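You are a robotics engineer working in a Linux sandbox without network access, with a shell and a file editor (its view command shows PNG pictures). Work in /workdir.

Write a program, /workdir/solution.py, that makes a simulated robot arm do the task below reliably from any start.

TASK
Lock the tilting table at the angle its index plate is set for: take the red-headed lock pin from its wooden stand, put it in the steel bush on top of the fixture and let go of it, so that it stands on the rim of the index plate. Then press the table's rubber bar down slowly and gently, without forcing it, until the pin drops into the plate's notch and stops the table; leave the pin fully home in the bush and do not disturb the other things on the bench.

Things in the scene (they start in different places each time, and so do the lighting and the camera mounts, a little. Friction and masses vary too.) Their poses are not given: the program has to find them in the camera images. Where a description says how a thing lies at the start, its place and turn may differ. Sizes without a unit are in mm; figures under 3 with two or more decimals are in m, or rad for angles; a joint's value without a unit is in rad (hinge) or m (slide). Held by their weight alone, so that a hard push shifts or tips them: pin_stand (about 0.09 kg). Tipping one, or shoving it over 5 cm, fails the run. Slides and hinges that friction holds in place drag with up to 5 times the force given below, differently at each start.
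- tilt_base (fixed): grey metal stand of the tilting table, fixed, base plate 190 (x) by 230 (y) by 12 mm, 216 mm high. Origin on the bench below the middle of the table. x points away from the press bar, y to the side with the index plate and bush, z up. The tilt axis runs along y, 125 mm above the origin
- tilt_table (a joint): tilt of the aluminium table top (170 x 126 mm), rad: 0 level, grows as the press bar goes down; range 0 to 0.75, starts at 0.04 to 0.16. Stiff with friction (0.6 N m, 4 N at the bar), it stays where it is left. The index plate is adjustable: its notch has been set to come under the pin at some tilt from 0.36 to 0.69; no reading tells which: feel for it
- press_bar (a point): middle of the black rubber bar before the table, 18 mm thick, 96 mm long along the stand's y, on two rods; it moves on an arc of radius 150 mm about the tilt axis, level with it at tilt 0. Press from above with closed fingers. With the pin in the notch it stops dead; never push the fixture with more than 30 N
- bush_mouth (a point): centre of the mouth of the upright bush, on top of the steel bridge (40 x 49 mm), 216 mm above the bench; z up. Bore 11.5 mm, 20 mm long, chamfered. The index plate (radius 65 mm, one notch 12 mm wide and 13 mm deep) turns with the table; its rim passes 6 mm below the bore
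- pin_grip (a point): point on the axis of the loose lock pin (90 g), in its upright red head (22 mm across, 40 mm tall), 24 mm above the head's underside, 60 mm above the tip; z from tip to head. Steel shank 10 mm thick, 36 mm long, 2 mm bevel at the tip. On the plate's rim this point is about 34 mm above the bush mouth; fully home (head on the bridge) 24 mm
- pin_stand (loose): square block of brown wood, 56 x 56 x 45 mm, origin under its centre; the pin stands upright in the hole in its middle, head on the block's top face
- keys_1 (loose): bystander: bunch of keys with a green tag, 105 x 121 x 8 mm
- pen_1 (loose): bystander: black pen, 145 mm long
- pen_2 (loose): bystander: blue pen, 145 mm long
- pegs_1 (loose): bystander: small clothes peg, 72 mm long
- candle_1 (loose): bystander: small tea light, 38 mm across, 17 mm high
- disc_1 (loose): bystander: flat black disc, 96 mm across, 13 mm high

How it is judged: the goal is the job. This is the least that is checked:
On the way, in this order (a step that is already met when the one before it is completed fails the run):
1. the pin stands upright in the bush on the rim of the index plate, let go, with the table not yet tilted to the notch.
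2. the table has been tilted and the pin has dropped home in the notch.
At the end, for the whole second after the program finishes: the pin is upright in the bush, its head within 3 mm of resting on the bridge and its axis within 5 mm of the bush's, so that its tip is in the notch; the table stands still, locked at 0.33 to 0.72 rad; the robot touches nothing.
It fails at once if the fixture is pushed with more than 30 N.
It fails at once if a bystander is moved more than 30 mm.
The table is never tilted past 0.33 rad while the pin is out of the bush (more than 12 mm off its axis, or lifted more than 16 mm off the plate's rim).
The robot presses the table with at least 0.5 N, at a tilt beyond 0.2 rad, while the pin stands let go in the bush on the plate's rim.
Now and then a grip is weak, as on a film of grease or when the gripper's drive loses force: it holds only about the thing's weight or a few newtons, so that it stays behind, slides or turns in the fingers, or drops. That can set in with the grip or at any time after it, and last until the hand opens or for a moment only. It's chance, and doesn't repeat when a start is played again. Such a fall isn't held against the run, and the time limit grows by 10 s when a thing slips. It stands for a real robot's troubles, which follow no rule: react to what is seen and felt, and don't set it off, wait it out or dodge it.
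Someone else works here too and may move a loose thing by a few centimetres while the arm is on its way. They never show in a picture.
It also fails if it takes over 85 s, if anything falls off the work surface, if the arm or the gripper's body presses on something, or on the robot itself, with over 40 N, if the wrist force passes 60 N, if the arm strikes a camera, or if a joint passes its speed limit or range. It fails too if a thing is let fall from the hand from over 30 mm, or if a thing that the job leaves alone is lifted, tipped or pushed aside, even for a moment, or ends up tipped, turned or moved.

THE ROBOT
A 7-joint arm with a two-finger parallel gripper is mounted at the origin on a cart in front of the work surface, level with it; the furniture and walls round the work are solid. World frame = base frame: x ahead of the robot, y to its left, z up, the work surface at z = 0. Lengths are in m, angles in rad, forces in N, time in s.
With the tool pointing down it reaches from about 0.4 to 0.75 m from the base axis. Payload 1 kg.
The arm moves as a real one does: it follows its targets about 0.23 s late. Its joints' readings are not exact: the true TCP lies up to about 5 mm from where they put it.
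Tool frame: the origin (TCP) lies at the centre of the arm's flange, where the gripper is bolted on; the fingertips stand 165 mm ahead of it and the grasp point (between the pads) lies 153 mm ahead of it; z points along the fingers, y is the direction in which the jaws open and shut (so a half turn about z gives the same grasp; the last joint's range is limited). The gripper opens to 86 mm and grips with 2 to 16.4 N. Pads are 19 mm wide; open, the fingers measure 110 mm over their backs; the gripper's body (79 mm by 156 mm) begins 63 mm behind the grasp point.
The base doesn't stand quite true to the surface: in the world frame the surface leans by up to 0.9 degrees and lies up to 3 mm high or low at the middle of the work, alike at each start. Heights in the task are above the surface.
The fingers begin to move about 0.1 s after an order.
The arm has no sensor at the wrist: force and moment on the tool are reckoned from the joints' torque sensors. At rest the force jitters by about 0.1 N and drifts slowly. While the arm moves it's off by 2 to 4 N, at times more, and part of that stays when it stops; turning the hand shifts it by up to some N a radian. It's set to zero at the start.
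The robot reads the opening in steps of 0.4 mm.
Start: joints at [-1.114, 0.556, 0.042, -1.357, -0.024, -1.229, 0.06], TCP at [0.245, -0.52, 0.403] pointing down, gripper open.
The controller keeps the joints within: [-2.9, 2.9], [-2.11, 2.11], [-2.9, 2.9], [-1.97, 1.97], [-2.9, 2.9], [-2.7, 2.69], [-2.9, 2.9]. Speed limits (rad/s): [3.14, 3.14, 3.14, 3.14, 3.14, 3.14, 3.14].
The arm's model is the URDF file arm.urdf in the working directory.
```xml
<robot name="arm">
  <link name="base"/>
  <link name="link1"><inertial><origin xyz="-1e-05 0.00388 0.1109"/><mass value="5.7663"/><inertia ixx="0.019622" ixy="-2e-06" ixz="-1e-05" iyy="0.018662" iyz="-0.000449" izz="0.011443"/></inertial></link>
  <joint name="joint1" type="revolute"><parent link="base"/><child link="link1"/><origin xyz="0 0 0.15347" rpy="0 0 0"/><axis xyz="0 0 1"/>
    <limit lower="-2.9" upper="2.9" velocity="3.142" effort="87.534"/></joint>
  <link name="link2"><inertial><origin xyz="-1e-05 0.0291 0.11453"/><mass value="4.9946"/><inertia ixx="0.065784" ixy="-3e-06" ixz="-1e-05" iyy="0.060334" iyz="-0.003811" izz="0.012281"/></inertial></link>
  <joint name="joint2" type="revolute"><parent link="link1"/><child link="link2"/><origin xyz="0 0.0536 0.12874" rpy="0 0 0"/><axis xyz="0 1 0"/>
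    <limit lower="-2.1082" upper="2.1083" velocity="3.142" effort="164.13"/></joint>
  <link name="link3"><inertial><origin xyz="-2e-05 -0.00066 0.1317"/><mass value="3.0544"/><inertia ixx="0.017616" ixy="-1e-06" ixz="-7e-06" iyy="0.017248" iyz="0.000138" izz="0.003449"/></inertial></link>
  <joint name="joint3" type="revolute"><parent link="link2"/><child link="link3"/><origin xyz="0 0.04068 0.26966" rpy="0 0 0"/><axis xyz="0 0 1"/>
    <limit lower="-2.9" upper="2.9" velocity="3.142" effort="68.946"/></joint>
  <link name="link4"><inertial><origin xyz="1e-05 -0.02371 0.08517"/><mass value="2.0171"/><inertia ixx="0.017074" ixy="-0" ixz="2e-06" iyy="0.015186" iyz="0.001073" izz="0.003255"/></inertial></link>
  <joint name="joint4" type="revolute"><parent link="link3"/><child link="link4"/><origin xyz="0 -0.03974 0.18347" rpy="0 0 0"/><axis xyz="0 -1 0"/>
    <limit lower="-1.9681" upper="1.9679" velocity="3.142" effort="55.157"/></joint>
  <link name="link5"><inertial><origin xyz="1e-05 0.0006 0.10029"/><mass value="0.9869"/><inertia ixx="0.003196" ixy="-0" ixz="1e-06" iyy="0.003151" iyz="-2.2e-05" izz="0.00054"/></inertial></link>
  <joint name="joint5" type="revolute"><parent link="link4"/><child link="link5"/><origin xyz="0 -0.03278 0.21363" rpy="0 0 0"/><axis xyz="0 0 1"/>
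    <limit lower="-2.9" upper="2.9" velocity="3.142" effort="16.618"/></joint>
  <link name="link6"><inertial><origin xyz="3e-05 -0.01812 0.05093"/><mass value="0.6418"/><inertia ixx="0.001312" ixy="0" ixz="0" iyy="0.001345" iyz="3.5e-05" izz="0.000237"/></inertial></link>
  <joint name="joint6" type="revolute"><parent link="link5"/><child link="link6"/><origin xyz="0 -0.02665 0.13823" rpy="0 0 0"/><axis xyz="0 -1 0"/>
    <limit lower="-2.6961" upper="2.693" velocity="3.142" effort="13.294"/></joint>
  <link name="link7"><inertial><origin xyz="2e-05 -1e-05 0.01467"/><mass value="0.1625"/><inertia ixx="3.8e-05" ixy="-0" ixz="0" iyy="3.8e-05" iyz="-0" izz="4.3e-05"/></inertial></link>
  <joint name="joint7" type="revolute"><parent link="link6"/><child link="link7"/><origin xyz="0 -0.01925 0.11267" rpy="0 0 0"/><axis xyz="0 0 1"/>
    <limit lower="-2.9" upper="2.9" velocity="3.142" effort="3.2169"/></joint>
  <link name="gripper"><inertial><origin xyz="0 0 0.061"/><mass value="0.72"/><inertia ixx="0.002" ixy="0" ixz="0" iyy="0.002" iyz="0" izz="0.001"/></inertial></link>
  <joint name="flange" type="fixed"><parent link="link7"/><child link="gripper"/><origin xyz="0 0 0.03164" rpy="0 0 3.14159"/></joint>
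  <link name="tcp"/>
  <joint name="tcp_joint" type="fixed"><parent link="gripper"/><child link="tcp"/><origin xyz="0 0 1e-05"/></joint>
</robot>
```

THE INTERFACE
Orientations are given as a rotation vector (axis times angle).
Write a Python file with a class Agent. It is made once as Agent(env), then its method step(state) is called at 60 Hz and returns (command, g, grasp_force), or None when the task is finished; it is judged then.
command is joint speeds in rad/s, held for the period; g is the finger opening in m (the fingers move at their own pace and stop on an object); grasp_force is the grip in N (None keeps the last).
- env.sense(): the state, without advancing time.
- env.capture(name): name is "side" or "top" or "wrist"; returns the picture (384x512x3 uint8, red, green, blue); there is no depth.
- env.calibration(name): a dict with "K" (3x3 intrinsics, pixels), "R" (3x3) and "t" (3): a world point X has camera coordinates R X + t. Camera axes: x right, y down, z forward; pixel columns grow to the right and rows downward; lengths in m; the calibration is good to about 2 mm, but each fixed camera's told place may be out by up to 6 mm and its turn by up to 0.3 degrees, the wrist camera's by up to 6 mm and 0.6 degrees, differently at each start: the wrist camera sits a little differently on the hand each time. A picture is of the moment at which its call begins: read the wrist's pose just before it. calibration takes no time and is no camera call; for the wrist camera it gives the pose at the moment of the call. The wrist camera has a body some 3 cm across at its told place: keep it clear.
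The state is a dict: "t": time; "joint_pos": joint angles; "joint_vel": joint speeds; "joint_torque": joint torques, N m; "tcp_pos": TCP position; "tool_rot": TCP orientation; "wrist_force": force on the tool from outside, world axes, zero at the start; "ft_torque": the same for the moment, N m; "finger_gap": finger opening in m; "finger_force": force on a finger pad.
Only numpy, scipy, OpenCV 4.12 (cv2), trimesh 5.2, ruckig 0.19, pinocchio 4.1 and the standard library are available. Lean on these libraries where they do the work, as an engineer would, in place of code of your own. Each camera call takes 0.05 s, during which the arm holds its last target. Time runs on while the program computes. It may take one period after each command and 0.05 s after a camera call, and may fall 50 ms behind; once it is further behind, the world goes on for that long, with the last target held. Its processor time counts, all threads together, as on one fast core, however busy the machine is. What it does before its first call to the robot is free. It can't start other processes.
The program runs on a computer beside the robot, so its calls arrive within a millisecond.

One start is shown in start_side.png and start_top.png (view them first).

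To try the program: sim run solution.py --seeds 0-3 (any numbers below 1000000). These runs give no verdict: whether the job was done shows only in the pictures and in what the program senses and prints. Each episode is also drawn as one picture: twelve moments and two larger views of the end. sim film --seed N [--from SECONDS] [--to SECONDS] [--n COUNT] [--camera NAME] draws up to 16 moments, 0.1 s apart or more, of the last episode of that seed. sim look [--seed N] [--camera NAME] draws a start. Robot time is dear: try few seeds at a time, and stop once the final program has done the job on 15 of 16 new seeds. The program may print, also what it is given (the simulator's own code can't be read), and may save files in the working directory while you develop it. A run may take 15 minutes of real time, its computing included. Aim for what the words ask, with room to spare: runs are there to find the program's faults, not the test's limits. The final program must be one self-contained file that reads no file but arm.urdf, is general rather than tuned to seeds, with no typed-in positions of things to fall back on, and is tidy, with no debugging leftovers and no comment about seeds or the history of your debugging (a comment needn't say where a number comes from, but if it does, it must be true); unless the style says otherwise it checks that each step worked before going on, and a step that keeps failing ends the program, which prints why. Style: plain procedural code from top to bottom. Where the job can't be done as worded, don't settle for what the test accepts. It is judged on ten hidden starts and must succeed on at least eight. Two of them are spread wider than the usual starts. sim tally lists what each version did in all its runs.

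View /workdir/start_side.png

View /workdir/start_top.png

```bash
cd /workdir; ls -la; sim --help; cat arm.urdf | head -50; nproc
```

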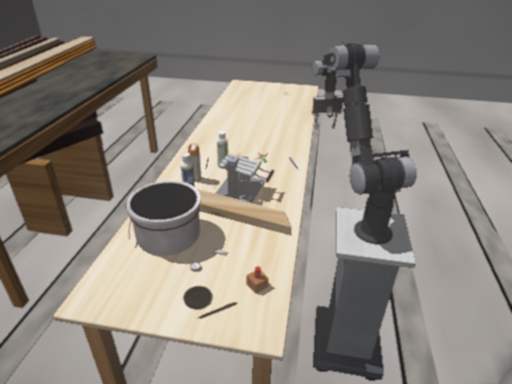

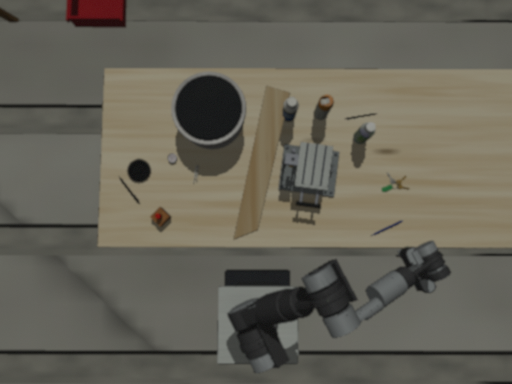

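```text
total 464
drwxr-xr-x  3 agent agent   4096 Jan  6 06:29 .
drwxr-xr-x 23 root  root    4096 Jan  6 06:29 ..
-rw-r--r--  1 agent agent   3483 Jan  1  1970 arm.urdf
drwxr-xr-x  2 agent agent   4096 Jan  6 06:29 pics
-rw-r--r--  1 agent agent 258914 Jan  1  1970 start_side.png
-rw-r--r--  1 agent agent 196296 Jan  1  1970 start_top.png
usage: sim [-h] {run,look,film,tally} ...

positional arguments:
  {run,look,film,tally}

options:
  -h, --help            show this help message and exit
<robot name="arm">
  <link name="base"/>
  <link name="link1"><inertial><origin xyz="-1e-05 0.00388 0.1109"/><mass value="5.7663"/><inertia ixx="0.019622" ixy="-2e-06" ixz="-1e-05" iyy="0.018662" iyz="-0.000449" izz="0.011443"/></inertial></link>
  <joint name="joint1" type="revolute"><parent link="base"/><child link="link1"/><origin xyz="0 0 0.15347" rpy="0 0 0"/><axis xyz="0 0 1"/>
    <limit lower="-2.9" upper="2.9" velocity="3.142" effort="87.534"/></joint>
  <link name="link2"><inertial><origin xyz="-1e-05 0.0291 0.11453"/><mass value="4.9946"/><inertia ixx="0.065784" ixy="-3e-06" ixz="-1e-05" iyy="0.060334" iyz="-0.003811" izz="0.012281"/></inertial></link>
  <joint name="joint2" type="revolute"><parent link="link1"/><child link="link2"/><origin xyz="0 0.0536 0.12874" rpy="0 0 0"/><axis xyz="0 1 0"/>
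    <limit lower="-2.1082" upper="2.1083" velocity="3.142" effort="164.13"/></joint>
  <link name="link3"><inertial><origin xyz="-2e-05 -0.00066 0.1317"/><mass value="3.0544"/><inertia ixx="0.017616" ixy="-1e-06" ixz="-7e-06" iyy="0.017248" iyz="0.000138" izz="0.003449"/></inertial></link>
  <joint name="joint3" type="revolute"><parent link="link2"/><child link="link3"/><origin xyz="0 0.04068 0.26966" rpy="0 0 0"/><axis xyz="0 0 1"/>
    <limit lower="-2.9" upper="2.9" velocity="3.142" effort="68.946"/></joint>
  <link name="link4"><inertial><origin xyz="1e-05 -0.02371 0.08517"/><mass value="2.0171"/><inertia ixx="0.017074" ixy="-0" ixz="2e-06" iyy="0.015186" iyz="0.001073" izz="0.003255"/></inertial></link>
  <joint name="joint4" type="revolute"><parent link="link3"/><child link="link4"/><origin xyz="0 -0.03974 0.18347" rpy="0 0 0"/><axis xyz="0 -1 0"/>
    <limit lower="-1.9681" upper="1.9679" velocity="3.142" effort="55.157"/></joint>
  <link name="link5"><inertial><origin xyz="1e-05 0.0006 0.10029"/><mass value="0.9869"/><inertia ixx="0.003196" ixy="-0" ixz="1e-06" iyy="0.003151" iyz="-2.2e-05" izz="0.00054"/></inertial></link>
  <joint name="joint5" type="revolute"><parent link="link4"/><child link="link5"/><origin xyz="0 -0.03278 0.21363" rpy="0 0 0"/><axis xyz="0 0 1"/>
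    <limit lower="-2.9" upper="2.9" velocity="3.142" effort="16.618"/></joint>
  <link name="link6"><inertial><origin xyz="3e-05 -0.01812 0.05093"/><mass value="0.6418"/><inertia ixx="0.001312" ixy="0" ixz="0" iyy="0.001345" iyz="3.5e-05" izz="0.000237"/></inertial></link>
  <joint name="joint6" type="revolute"><parent link="link5"/><child link="link6"/><origin xyz="0 -0.02665 0.13823" rpy="0 0 0"/><axis xyz="0 -1 0"/>
    <limit lower="-2.6961" upper="2.693" velocity="3.142" effort="13.294"/></joint>
  <link name="link7"><inertial><origin xyz="2e-05 -1e-05 0.01467"/><mass value="0.1625"/><inertia ixx="3.8e-05" ixy="-0" ixz="0" iyy="3.8e-05" iyz="-0" izz="4.3e-05"/></inertial></link>
  <joint name="joint7" type="revolute"><parent link="link6"/><child link="link7"/><origin xyz="0 -0.01925 0.11267" rpy="0 0 0"/><axis xyz="0 0 1"/>
    <limit lower="-2.9" upper="2.9" velocity="3.142" effort="3.2169"/></joint>
  <link name="gripper"><inertial><origin xyz="0 0 0.061"/><mass value="0.72"/><inertia ixx="0.002" ixy="0" ixz="0" iyy="0.002" iyz="0" izz="0.001"/></inertial></link>
  <joint name="flange" type="fixed"><parent link="link7"/><child link="gripper"/><origin xyz="0 0 0.03164" rpy="0 0 3.14159"/></joint>
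  <link name="tcp"/>
  <joint name="tcp_joint" type="fixed"><parent link="gripper"/><child link="tcp"/><origin xyz="0 0 1e-05"/></joint>
</robot>4
```

```bash
cd /workdir; sim run --help; sim look --help; sim film --help; sim tally --help; ls pics; for s in 1 2 3; do sim look --seed $s; done; sim look --seed 1 --camera wrist; python3 -c "import matplotlib; print('mpl')"; python3 -c "import mujoco"
```

```text
usage: sim run [-h] [--seeds SEEDS] [--film] program

positional arguments:
  program

options:
  -h, --help     show this help message and exit
  --seeds SEEDS
  --film
usage: sim look [-h] [--seed SEED] [--camera CAMERA]

options:
  -h, --help       show this help message and exit
  --seed SEED
  --camera CAMERA
usage: sim film [-h] [--seed SEED] [--from START] [--to STOP] [--n N]
                [--camera CAMERA]

options:
  -h, --help       show this help message and exit
  --seed SEED
  --from START
  --to STOP
  --n N
  --camera CAMERA
usage: sim tally [-h] [program]

positional arguments:
  program

options:
  -h, --help  show this help message and exit
picture: /workdir/pics/look_1.png
picture: /workdir/pics/look_2.png
picture: /workdir/pics/look_3.png
picture: /workdir/pics/look_4.png
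Traceback (most recent call last):
  File "<string>", line 1, in <module>
    import matplotlib; print('mpl')
    ^^^^^^^^^^^^^^^^^
ModuleNotFoundError: No module named 'matplotlib'
```

View /workdir/pics/look_1.png

View /workdir/pics/look_2.png

View /workdir/pics/look_3.png

View /workdir/pics/look_4.png

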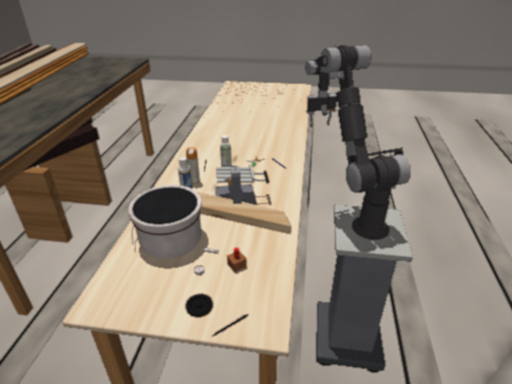

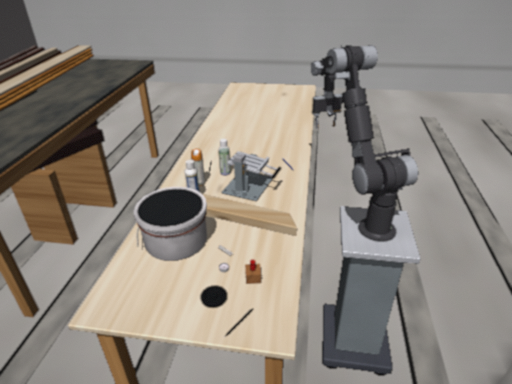

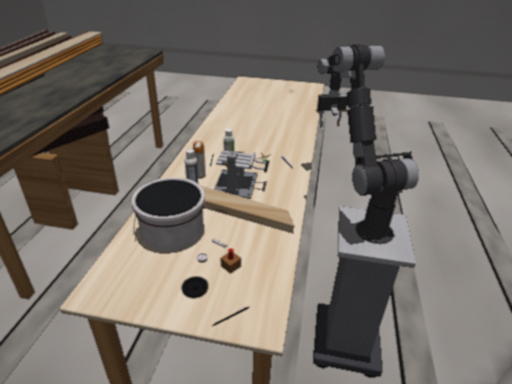

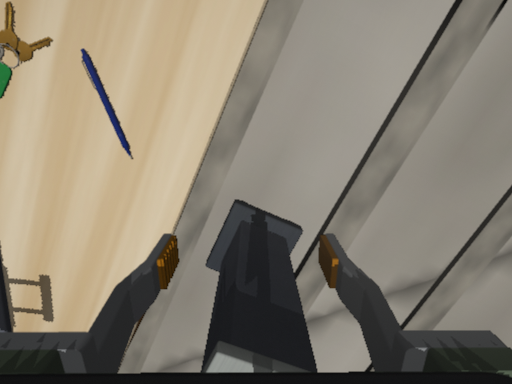

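```bash
cd /workdir; mkdir -p dev data; cat > dev/probe0.py <<'E'
import numpy as np, pickle, os, time
class Agent:
    def __init__(s, env):
        s.env=env
        d={'state':env.sense()}
        for n in ('top','side','wrist'):
            d[n]=(env.capture(n),env.calibration(n))
        k=len(os.listdir('/workdir/data'))
        pickle.dump(d,open(f'/workdir/data/p0_{k}.pkl','wb'))
        np.set_printoptions(precision=4,suppress=True)
        print(d['state'])
        for n in ('top','side','wrist'):
            c=d[n][1]; R=np.array(c['R']);print(n,c,-R.T@c['t'])
    def step(s,st): return None
E
sim run dev/probe0.py --seeds 0-5; ls data
```

```text
seed 0: ran (1.45 s)
  peaks (forces smoothed over 0.04 s; joint_speed as a share of its limit): {'wrist_N': 1.54, 'joint_speed': 0.01}
  printed:
    {'t': 0.0, 'joint_pos': array([-1.1142,  0.5668,  0.0439, -1.3664, -0.0212, -1.2295,  0.0603]), 'joint_vel': array([-0.0045,  0.01  , -0.0004, -0.0073,  0.0022,  0.0021,  0.0003]), 'joint_torque': array([ -0.2369, -29.5279,  -1.8046,   8.9894,  -0.6364,  -0.0786,
             0.0084]), 'tcp_pos': array([ 0.2453, -0.5187,  0.3937]), 'tool_rot': array([-2.6421,  1.6748,  0.0254]), 'wrist_force': array([0., 0., 0.]), 'ft_torque': array([-0.0014, -0.0009, -0.0021]), 'finger_force': 0.0, 'finger_gap': 0.08541}
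    top {'K': array([[480.0976,   0.    , 257.8955],
           [  0.    , 480.0976, 186.8499],
           [  0.    ,   0.    ,   1.    ]]), 'R': array([[ 0.0027, -0.9999, -0.0111],
           [-0.9958, -0.0016, -0.0912],
           [ 0.0912,  0.0113, -0.9958]]), 't': array([0.0246, 0.5478, 1.8862])} [0.3735 0.0041 1.9285]
    side {'K': array([[382.9927,   0.    , 252.2555],
           [  0.    , 382.9927, 191.5694],
           [  0.    ,   0.    ,   1.    ]]), 'R': array([[-0.9865, -0.1632, -0.0126],
           [-0.0798,  0.5466, -0.8336],
           [ 0.143 , -0.8213, -0.5522]]), 't': array([0.5112, 0.1635, 1.6371])} [0.2833 1.3387 1.0467]
    wrist {'K': array([[267.3361,   0.    , 252.9813],
           [  0.    , 267.3361, 186.8983],
           [  0.    ,   0.    ,   1.    ]]), 'R': array([[-0.9052, -0.425 , -0.003 ],
           [-0.4025,  0.855 ,  0.3271],
           [-0.1364,  0.2973, -0.945 ]]), 't': array([0.004 , 0.4984, 0.5674])} [ 0.2817 -0.5931  0.3732]
seed 1: ran (1.45 s)
  peaks (forces smoothed over 0.04 s; joint_speed as a share of its limit): {'wrist_N': 1.54, 'joint_speed': 0.01}
  printed:
    {'t': 0.0, 'joint_pos': array([-1.1142,  0.5668,  0.0439, -1.3664, -0.0212, -1.2295,  0.0603]), 'joint_vel': array([-0.0043,  0.0105,  0.0024, -0.006 ,  0.0024,  0.001 ,  0.0007]), 'joint_torque': array([ -0.2357, -29.519 ,  -1.8003,   8.9999,  -0.6285,  -0.0752,
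             0.0082]), 'tcp_pos': array([ 0.2453, -0.5187,  0.3937]), 'tool_rot': array([-2.6421,  1.6748,  0.0254]), 'wrist_force': array([0., 0., 0.]), 'ft_torque': array([ 0.0021, -0.0048,  0.0014]), 'finger_force': 0.0, 'finger_gap': 0.08541}
    top {'K': array([[480.0976,   0.    , 257.8955],
           [  0.    , 480.0976, 186.8499],
           [  0.    ,   0.    ,   1.    ]]), 'R': array([[-0.0193, -0.9998, -0.01  ],
           [-0.9971,  0.02  , -0.0729],
           [ 0.0731,  0.0086, -0.9973]]), 't': array([0.0199, 0.5125, 1.8914])} [ 0.3732 -0.0065  1.9238]
    side {'K': array([[382.9927,   0.    , 252.2555],
           [  0.    , 382.9927, 191.5694],
           [  0.    ,   0.    ,   1.    ]]), 'R': array([[-0.9886, -0.1501, -0.0075],
           [-0.0783,  0.5575, -0.8265],
           [ 0.1282, -0.8165, -0.5629]]), 't': array([0.5071, 0.159 , 1.6606])} [0.3009 1.3434 1.07  ]
    wrist {'K': array([[267.3361,   0.    , 252.9813],
           [  0.    , 267.3361, 186.8983],
           [  0.    ,   0.    ,   1.    ]]), 'R': array([[-0.9052, -0.425 , -0.003 ],
           [-0.4025,  0.855 ,  0.3271],
           [-0.1364,  0.2973, -0.945 ]]), 't': array([0.004 , 0.4984, 0.5674])} [ 0.2817 -0.5931  0.3732]
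seed 2: ran (1.45 s)
  peaks (forces smoothed over 0.04 s; joint_speed as a share of its limit): {'wrist_N': 1.54, 'joint_speed': 0.01}
  printed:
    {'t': 0.0, 'joint_pos': array([-1.1142,  0.5668,  0.0439, -1.3664, -0.0212, -1.2295,  0.0603]), 'joint_vel': array([-0.0022,  0.0111,  0.0017, -0.0084,  0.0022,  0.0002,  0.0003]), 'joint_torque': array([ -0.2371, -29.5271,  -1.8135,   8.9893,  -0.634 ,  -0.078 ,
            -0.0012]), 'tcp_pos': array([ 0.2453, -0.5187,  0.3937]), 'tool_rot': array([-2.6421,  1.6748,  0.0254]), 'wrist_force': array([0., 0., 0.]), 'ft_torque': array([ 0.0005,  0.0028, -0.0015]), 'finger_force': 0.0, 'finger_gap': 0.08541}
    top {'K': array([[480.0976,   0.    , 257.8955],
           [  0.    , 480.0976, 186.8499],
           [  0.    ,   0.    ,   1.    ]]), 'R': array([[-0.0294, -0.9994, -0.0177],
           [-0.9955,  0.0308, -0.0891],
           [ 0.0896,  0.015 , -0.9959]]), 't': array([0.0308, 0.5324, 1.9125])} [ 0.3595 -0.0144  1.9526]
    side {'K': array([[382.9927,   0.    , 252.2555],
           [  0.    , 382.9927, 191.5694],
           [  0.    ,   0.    ,   1.    ]]), 'R': array([[-0.9865, -0.1625, -0.0228],
           [-0.0731,  0.5596, -0.8255],
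           [ 0.1469, -0.8127, -0.5639]]), 't': array([0.5435, 0.1526, 1.6433])} [0.306  1.3384 1.065 ]
    wrist {'K': array([[267.3361,   0.    , 252.9813],
           [  0.    , 267.3361, 186.8983],
           [  0.    ,   0.    ,   1.    ]]), 'R': array([[-0.9052, -0.425 , -0.003 ],
           [-0.4025,  0.855 ,  0.3271],
           [-0.1364,  0.2973, -0.945 ]]), 't': array([0.004 , 0.4984, 0.5674])} [ 0.2817 -0.5931  0.3732]
seed 3: ran (1.45 s)
  peaks (forces smoothed over 0.04 s; joint_speed as a share of its limit): {'wrist_N': 1.54, 'joint_speed': 0.01}
  printed:
    {'t': 0.0, 'joint_pos': array([-1.1142,  0.5668,  0.0439, -1.3664, -0.0212, -1.2295,  0.0603]), 'joint_vel': array([-0.0029,  0.0114,  0.0005, -0.008 ,  0.0015, -0.001 ,  0.0001]), 'joint_torque': array([ -0.2281, -29.5234,  -1.8089,   8.9812,  -0.6342,  -0.0729,
             0.0101]), 'tcp_pos': array([ 0.2453, -0.5187,  0.3937]), 'tool_rot': array([-2.6421,  1.6748,  0.0254]), 'wrist_force': array([0., 0., 0.]), 'ft_torque': array([-0.0014, -0.002 , -0.003 ]), 'finger_force': 0.0, 'finger_gap': 0.08541}
    top {'K': array([[480.0976,   0.    , 257.8955],
           [  0.    , 480.0976, 186.8499],
           [  0.    ,   0.    ,   1.    ]]), 'R': array([[-0.0125, -0.9998, -0.0144],
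           [-0.9968,  0.0136, -0.0784],
           [ 0.0785,  0.0134, -0.9968]]), 't': array([0.0179, 0.5264, 1.9121])} [ 0.3748 -0.0148  1.9475]
    side {'K': array([[382.9927,   0.    , 252.2555],
           [  0.    , 382.9927, 191.5694],
           [  0.    ,   0.    ,   1.    ]]), 'R': array([[-0.98  , -0.198 ,  0.0215],
           [-0.1293,  0.5507, -0.8246],
           [ 0.1514, -0.8109, -0.5653]]), 't': array([0.5189, 0.1764, 1.6406])} [0.2829 1.336  1.0617]
    wrist {'K': array([[267.3361,   0.    , 252.9813],
           [  0.    , 267.3361, 186.8983],
           [  0.    ,   0.    ,   1.    ]]), 'R': array([[-0.9052, -0.425 , -0.003 ],
           [-0.4025,  0.855 ,  0.3271],
           [-0.1364,  0.2973, -0.945 ]]), 't': array([0.004 , 0.4984, 0.5674])} [ 0.2817 -0.5931  0.3732]
seed 4: ran (1.45 s)
  peaks (forces smoothed over 0.04 s; joint_speed as a share of its limit): {'wrist_N': 1.54, 'joint_speed': 0.01}
  printed:
    {'t': 0.0, 'joint_pos': array([-1.1142,  0.5668,  0.0439, -1.3664, -0.0212, -1.2295,  0.0603]), 'joint_vel': array([-0.0035,  0.0099,  0.0001, -0.007 ,  0.002 , -0.0004,  0.0001]), 'joint_torque': array([ -0.2339, -29.5343,  -1.8122,   8.9909,  -0.6382,  -0.0664,
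            -0.0033]), 'tcp_pos': array([ 0.2453, -0.5187,  0.3937]), 'tool_rot': array([-2.6421,  1.6748,  0.0254]), 'wrist_force': array([0., 0., 0.]), 'ft_torque': array([ 0.0055, -0.004 ,  0.0059]), 'finger_force': 0.0, 'finger_gap': 0.08541}
    top {'K': array([[480.0976,   0.    , 257.8955],
           [  0.    , 480.0976, 186.8499],
           [  0.    ,   0.    ,   1.    ]]), 'R': array([[-0.0329, -0.9994, -0.0091],
           [-0.9952,  0.0336, -0.0919],
           [ 0.0921,  0.006 , -0.9957]]), 't': array([0.0215, 0.5504, 1.8777])} [ 0.3754 -0.0083  1.9204]
    side {'K': array([[382.9927,   0.    , 252.2555],
           [  0.    , 382.9927, 191.5694],
           [  0.    ,   0.    ,   1.    ]]), 'R': array([[-0.9807, -0.1943,  0.0215],
           [-0.1253,  0.5405, -0.8319],
           [ 0.15  , -0.8186, -0.5545]]), 't': array([0.5225, 0.2002, 1.6508])} [0.2899 1.3447 1.0706]
    wrist {'K': array([[267.3361,   0.    , 252.9813],
           [  0.    , 267.3361, 186.8983],
           [  0.    ,   0.    ,   1.    ]]), 'R': array([[-0.9052, -0.425 , -0.003 ],
           [-0.4025,  0.855 ,  0.3271],
           [-0.1364,  0.2973, -0.945 ]]), 't': array([0.004 , 0.4984, 0.5674])} [ 0.2817 -0.5931  0.3732]
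seed 5: ran (1.45 s)
  peaks (forces smoothed over 0.04 s; joint_speed as a share of its limit): {'wrist_N': 1.54, 'joint_speed': 0.01}
  printed:
    {'t': 0.0, 'joint_pos': array([-1.1142,  0.5668,  0.0439, -1.3664, -0.0212, -1.2295,  0.0603]), 'joint_vel': array([-0.0038,  0.0093,  0.0013, -0.0073,  0.0021, -0.002 , -0.0008]), 'joint_torque': array([ -0.2302, -29.5364,  -1.8041,   8.9772,  -0.6398,  -0.0802,
             0.012 ]), 'tcp_pos': array([ 0.2453, -0.5187,  0.3937]), 'tool_rot': array([-2.6421,  1.6748,  0.0254]), 'wrist_force': array([0., 0., 0.]), 'ft_torque': array([-0.0005,  0.0013,  0.002 ]), 'finger_force': 0.0, 'finger_gap': 0.08541}
    top {'K': array([[480.0976,   0.    , 257.8955],
           [  0.    , 480.0976, 186.8499],
           [  0.    ,   0.    ,   1.    ]]), 'R': array([[-0.0198, -0.9997, -0.0114],
           [-0.9951,  0.0209, -0.0967],
           [ 0.0969,  0.0094, -0.9952]]), 't': array([0.0207, 0.537 , 1.9073])} [ 0.3499 -0.0085  1.9505]
    side {'K': array([[382.9927,   0.    , 252.2555],
           [  0.    , 382.9927, 191.5694],
           [  0.    ,   0.    ,   1.    ]]), 'R': array([[-0.9893, -0.1447, -0.0195],
           [-0.0664,  0.5648, -0.8225],
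           [ 0.13  , -0.8124, -0.5684]]), 't': array([0.522 , 0.1359, 1.6428])} [0.3118 1.3334 1.0557]
    wrist {'K': array([[267.3361,   0.    , 252.9813],
           [  0.    , 267.3361, 186.8983],
           [  0.    ,   0.    ,   1.    ]]), 'R': array([[-0.9052, -0.425 , -0.003 ],
           [-0.4025,  0.855 ,  0.3271],
           [-0.1364,  0.2973, -0.945 ]]), 't': array([0.004 , 0.4984, 0.5674])} [ 0.2817 -0.5931  0.3732]
6 run
p0_0.pkl
p0_1.pkl
p0_2.pkl
p0_3.pkl
p0_4.pkl
p0_5.pkl
```

```bash
cd /workdir; cat > dev/v0.py <<'E'
import numpy as np, pickle, cv2
from scipy.spatial.transform import Rotation as Rot
np.set_printoptions(precision=4,suppress=True)
T=[];
for k in range(6):
    d=pickle.load(open(f'data/p0_{k}.pkl','rb'))
    im=d['top'][0][60:260,100:420]
    T.append(cv2.resize(im,None,fx=2.5,fy=2.5,interpolation=cv2.INTER_CUBIC))
cv2.imwrite('pics/a.png',np.vstack([np.hstack(T[i:i+2]) for i in (0,2,4)])[:,:,::-1])
T=[]
for k in range(6):
    d=pickle.load(open(f'data/p0_{k}.pkl','rb'))
    T.append(d['wrist'][0])
cv2.imwrite('pics/b.png',np.vstack([np.hstack(T[i:i+3]) for i in (0,3)])[:,:,::-1])
s=d['state'];c=d['wrist'][1]
Rt=Rot.from_rotvec(s['tool_rot']).as_matrix()
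print(Rt, Rt.T@(-c['R'].T@c['t']-s['tcp_pos']), Rt.T@c['R'].T)
E
python3 dev/v0.py
```

View /workdir/pics/a.png

View /workdir/pics/b.png

```text
[[ 0.4267 -0.9044 -0.0066]
 [-0.9042 -0.4267  0.0199]
 [-0.0208 -0.0025 -0.9998]] [ 0.0831 -0.0011  0.0188] [[-0.0019 -0.9516 -0.3074]
 [ 1.     -0.0017 -0.0011]
 [ 0.0005 -0.3074  0.9516]]
```

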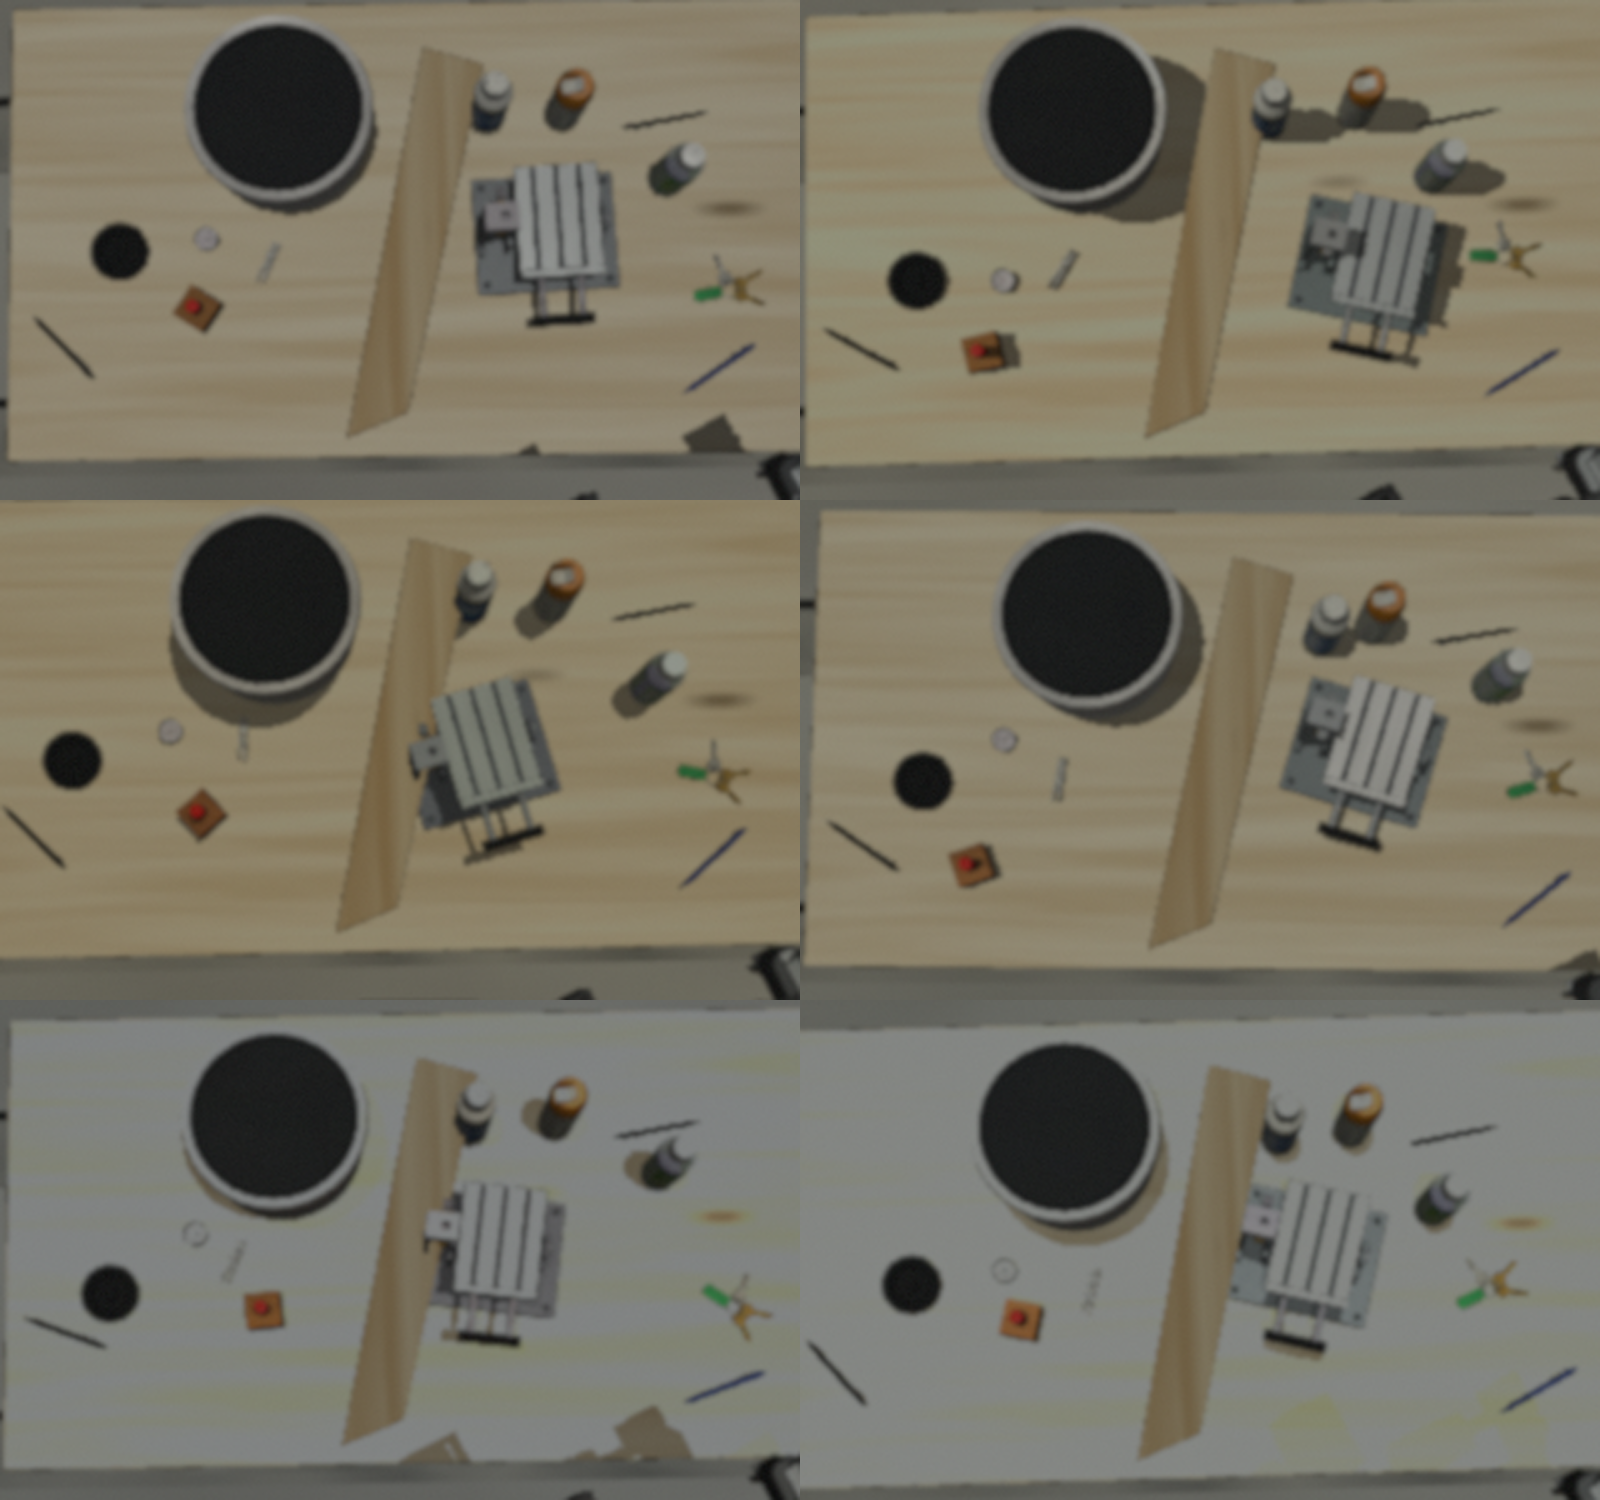

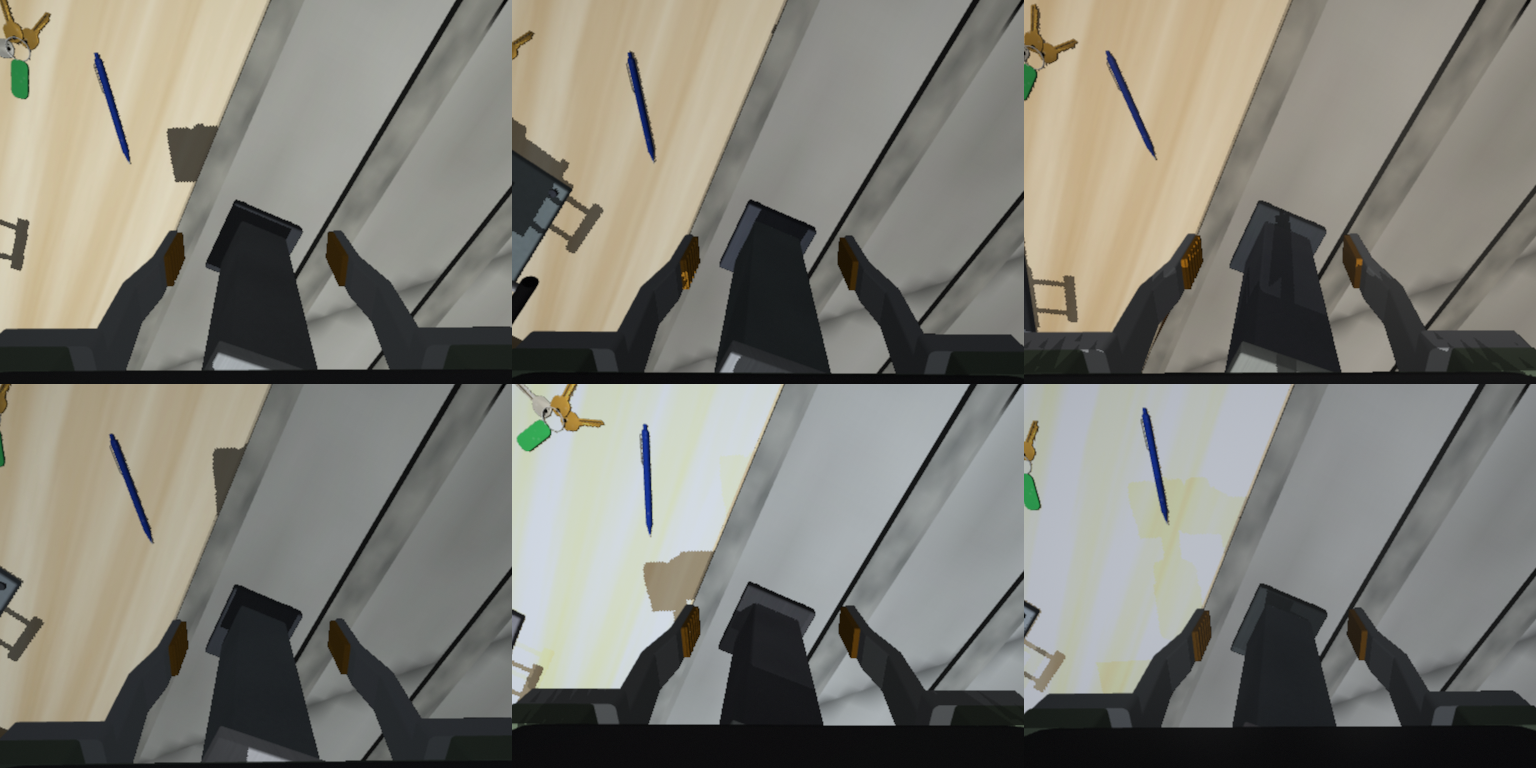

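```bash
cd /workdir; cat > dev/v1.py <<'E'
import numpy as np, pickle, cv2,time
np.set_printoptions(precision=4,suppress=True)
def rectify(img,cal,z,x0,x1,y0,y1,res):
    K,R,t=cal['K'],cal['R'],cal['t']
    A=np.array([[res,0,x0],[0,res,y0],[0,0,1]])
    H=K@np.column_stack([R[:,0],R[:,1],R[:,2]*z+t])@A
    return cv2.warpPerspective(img,H,(int((x1-x0)/res),int((y1-y0)/res)),flags=cv2.INTER_CUBIC|cv2.WARP_INVERSE_MAP)
T=[];S=[]
for k in range(6):
    d=pickle.load(open(f'data/p0_{k}.pkl','rb'))
    T.append(rectify(*d['top'],0.14,0.4,0.9,-0.45,0.05,0.001))
    S.append(cv2.resize(d['side'][0][130:300,160:320],(500,500),interpolation=cv2.INTER_CUBIC))
cv2.imwrite('pics/a.png',np.vstack([np.hstack(T[i:i+3]) for i in (0,3)])[:,:,::-1])
cv2.imwrite('pics/b.png',np.vstack([np.hstack(S[i:i+3]) for i in (0,3)])[:,:,::-1])
E
python3 dev/v1.py
```

View /workdir/pics/a.png

View /workdir/pics/b.png

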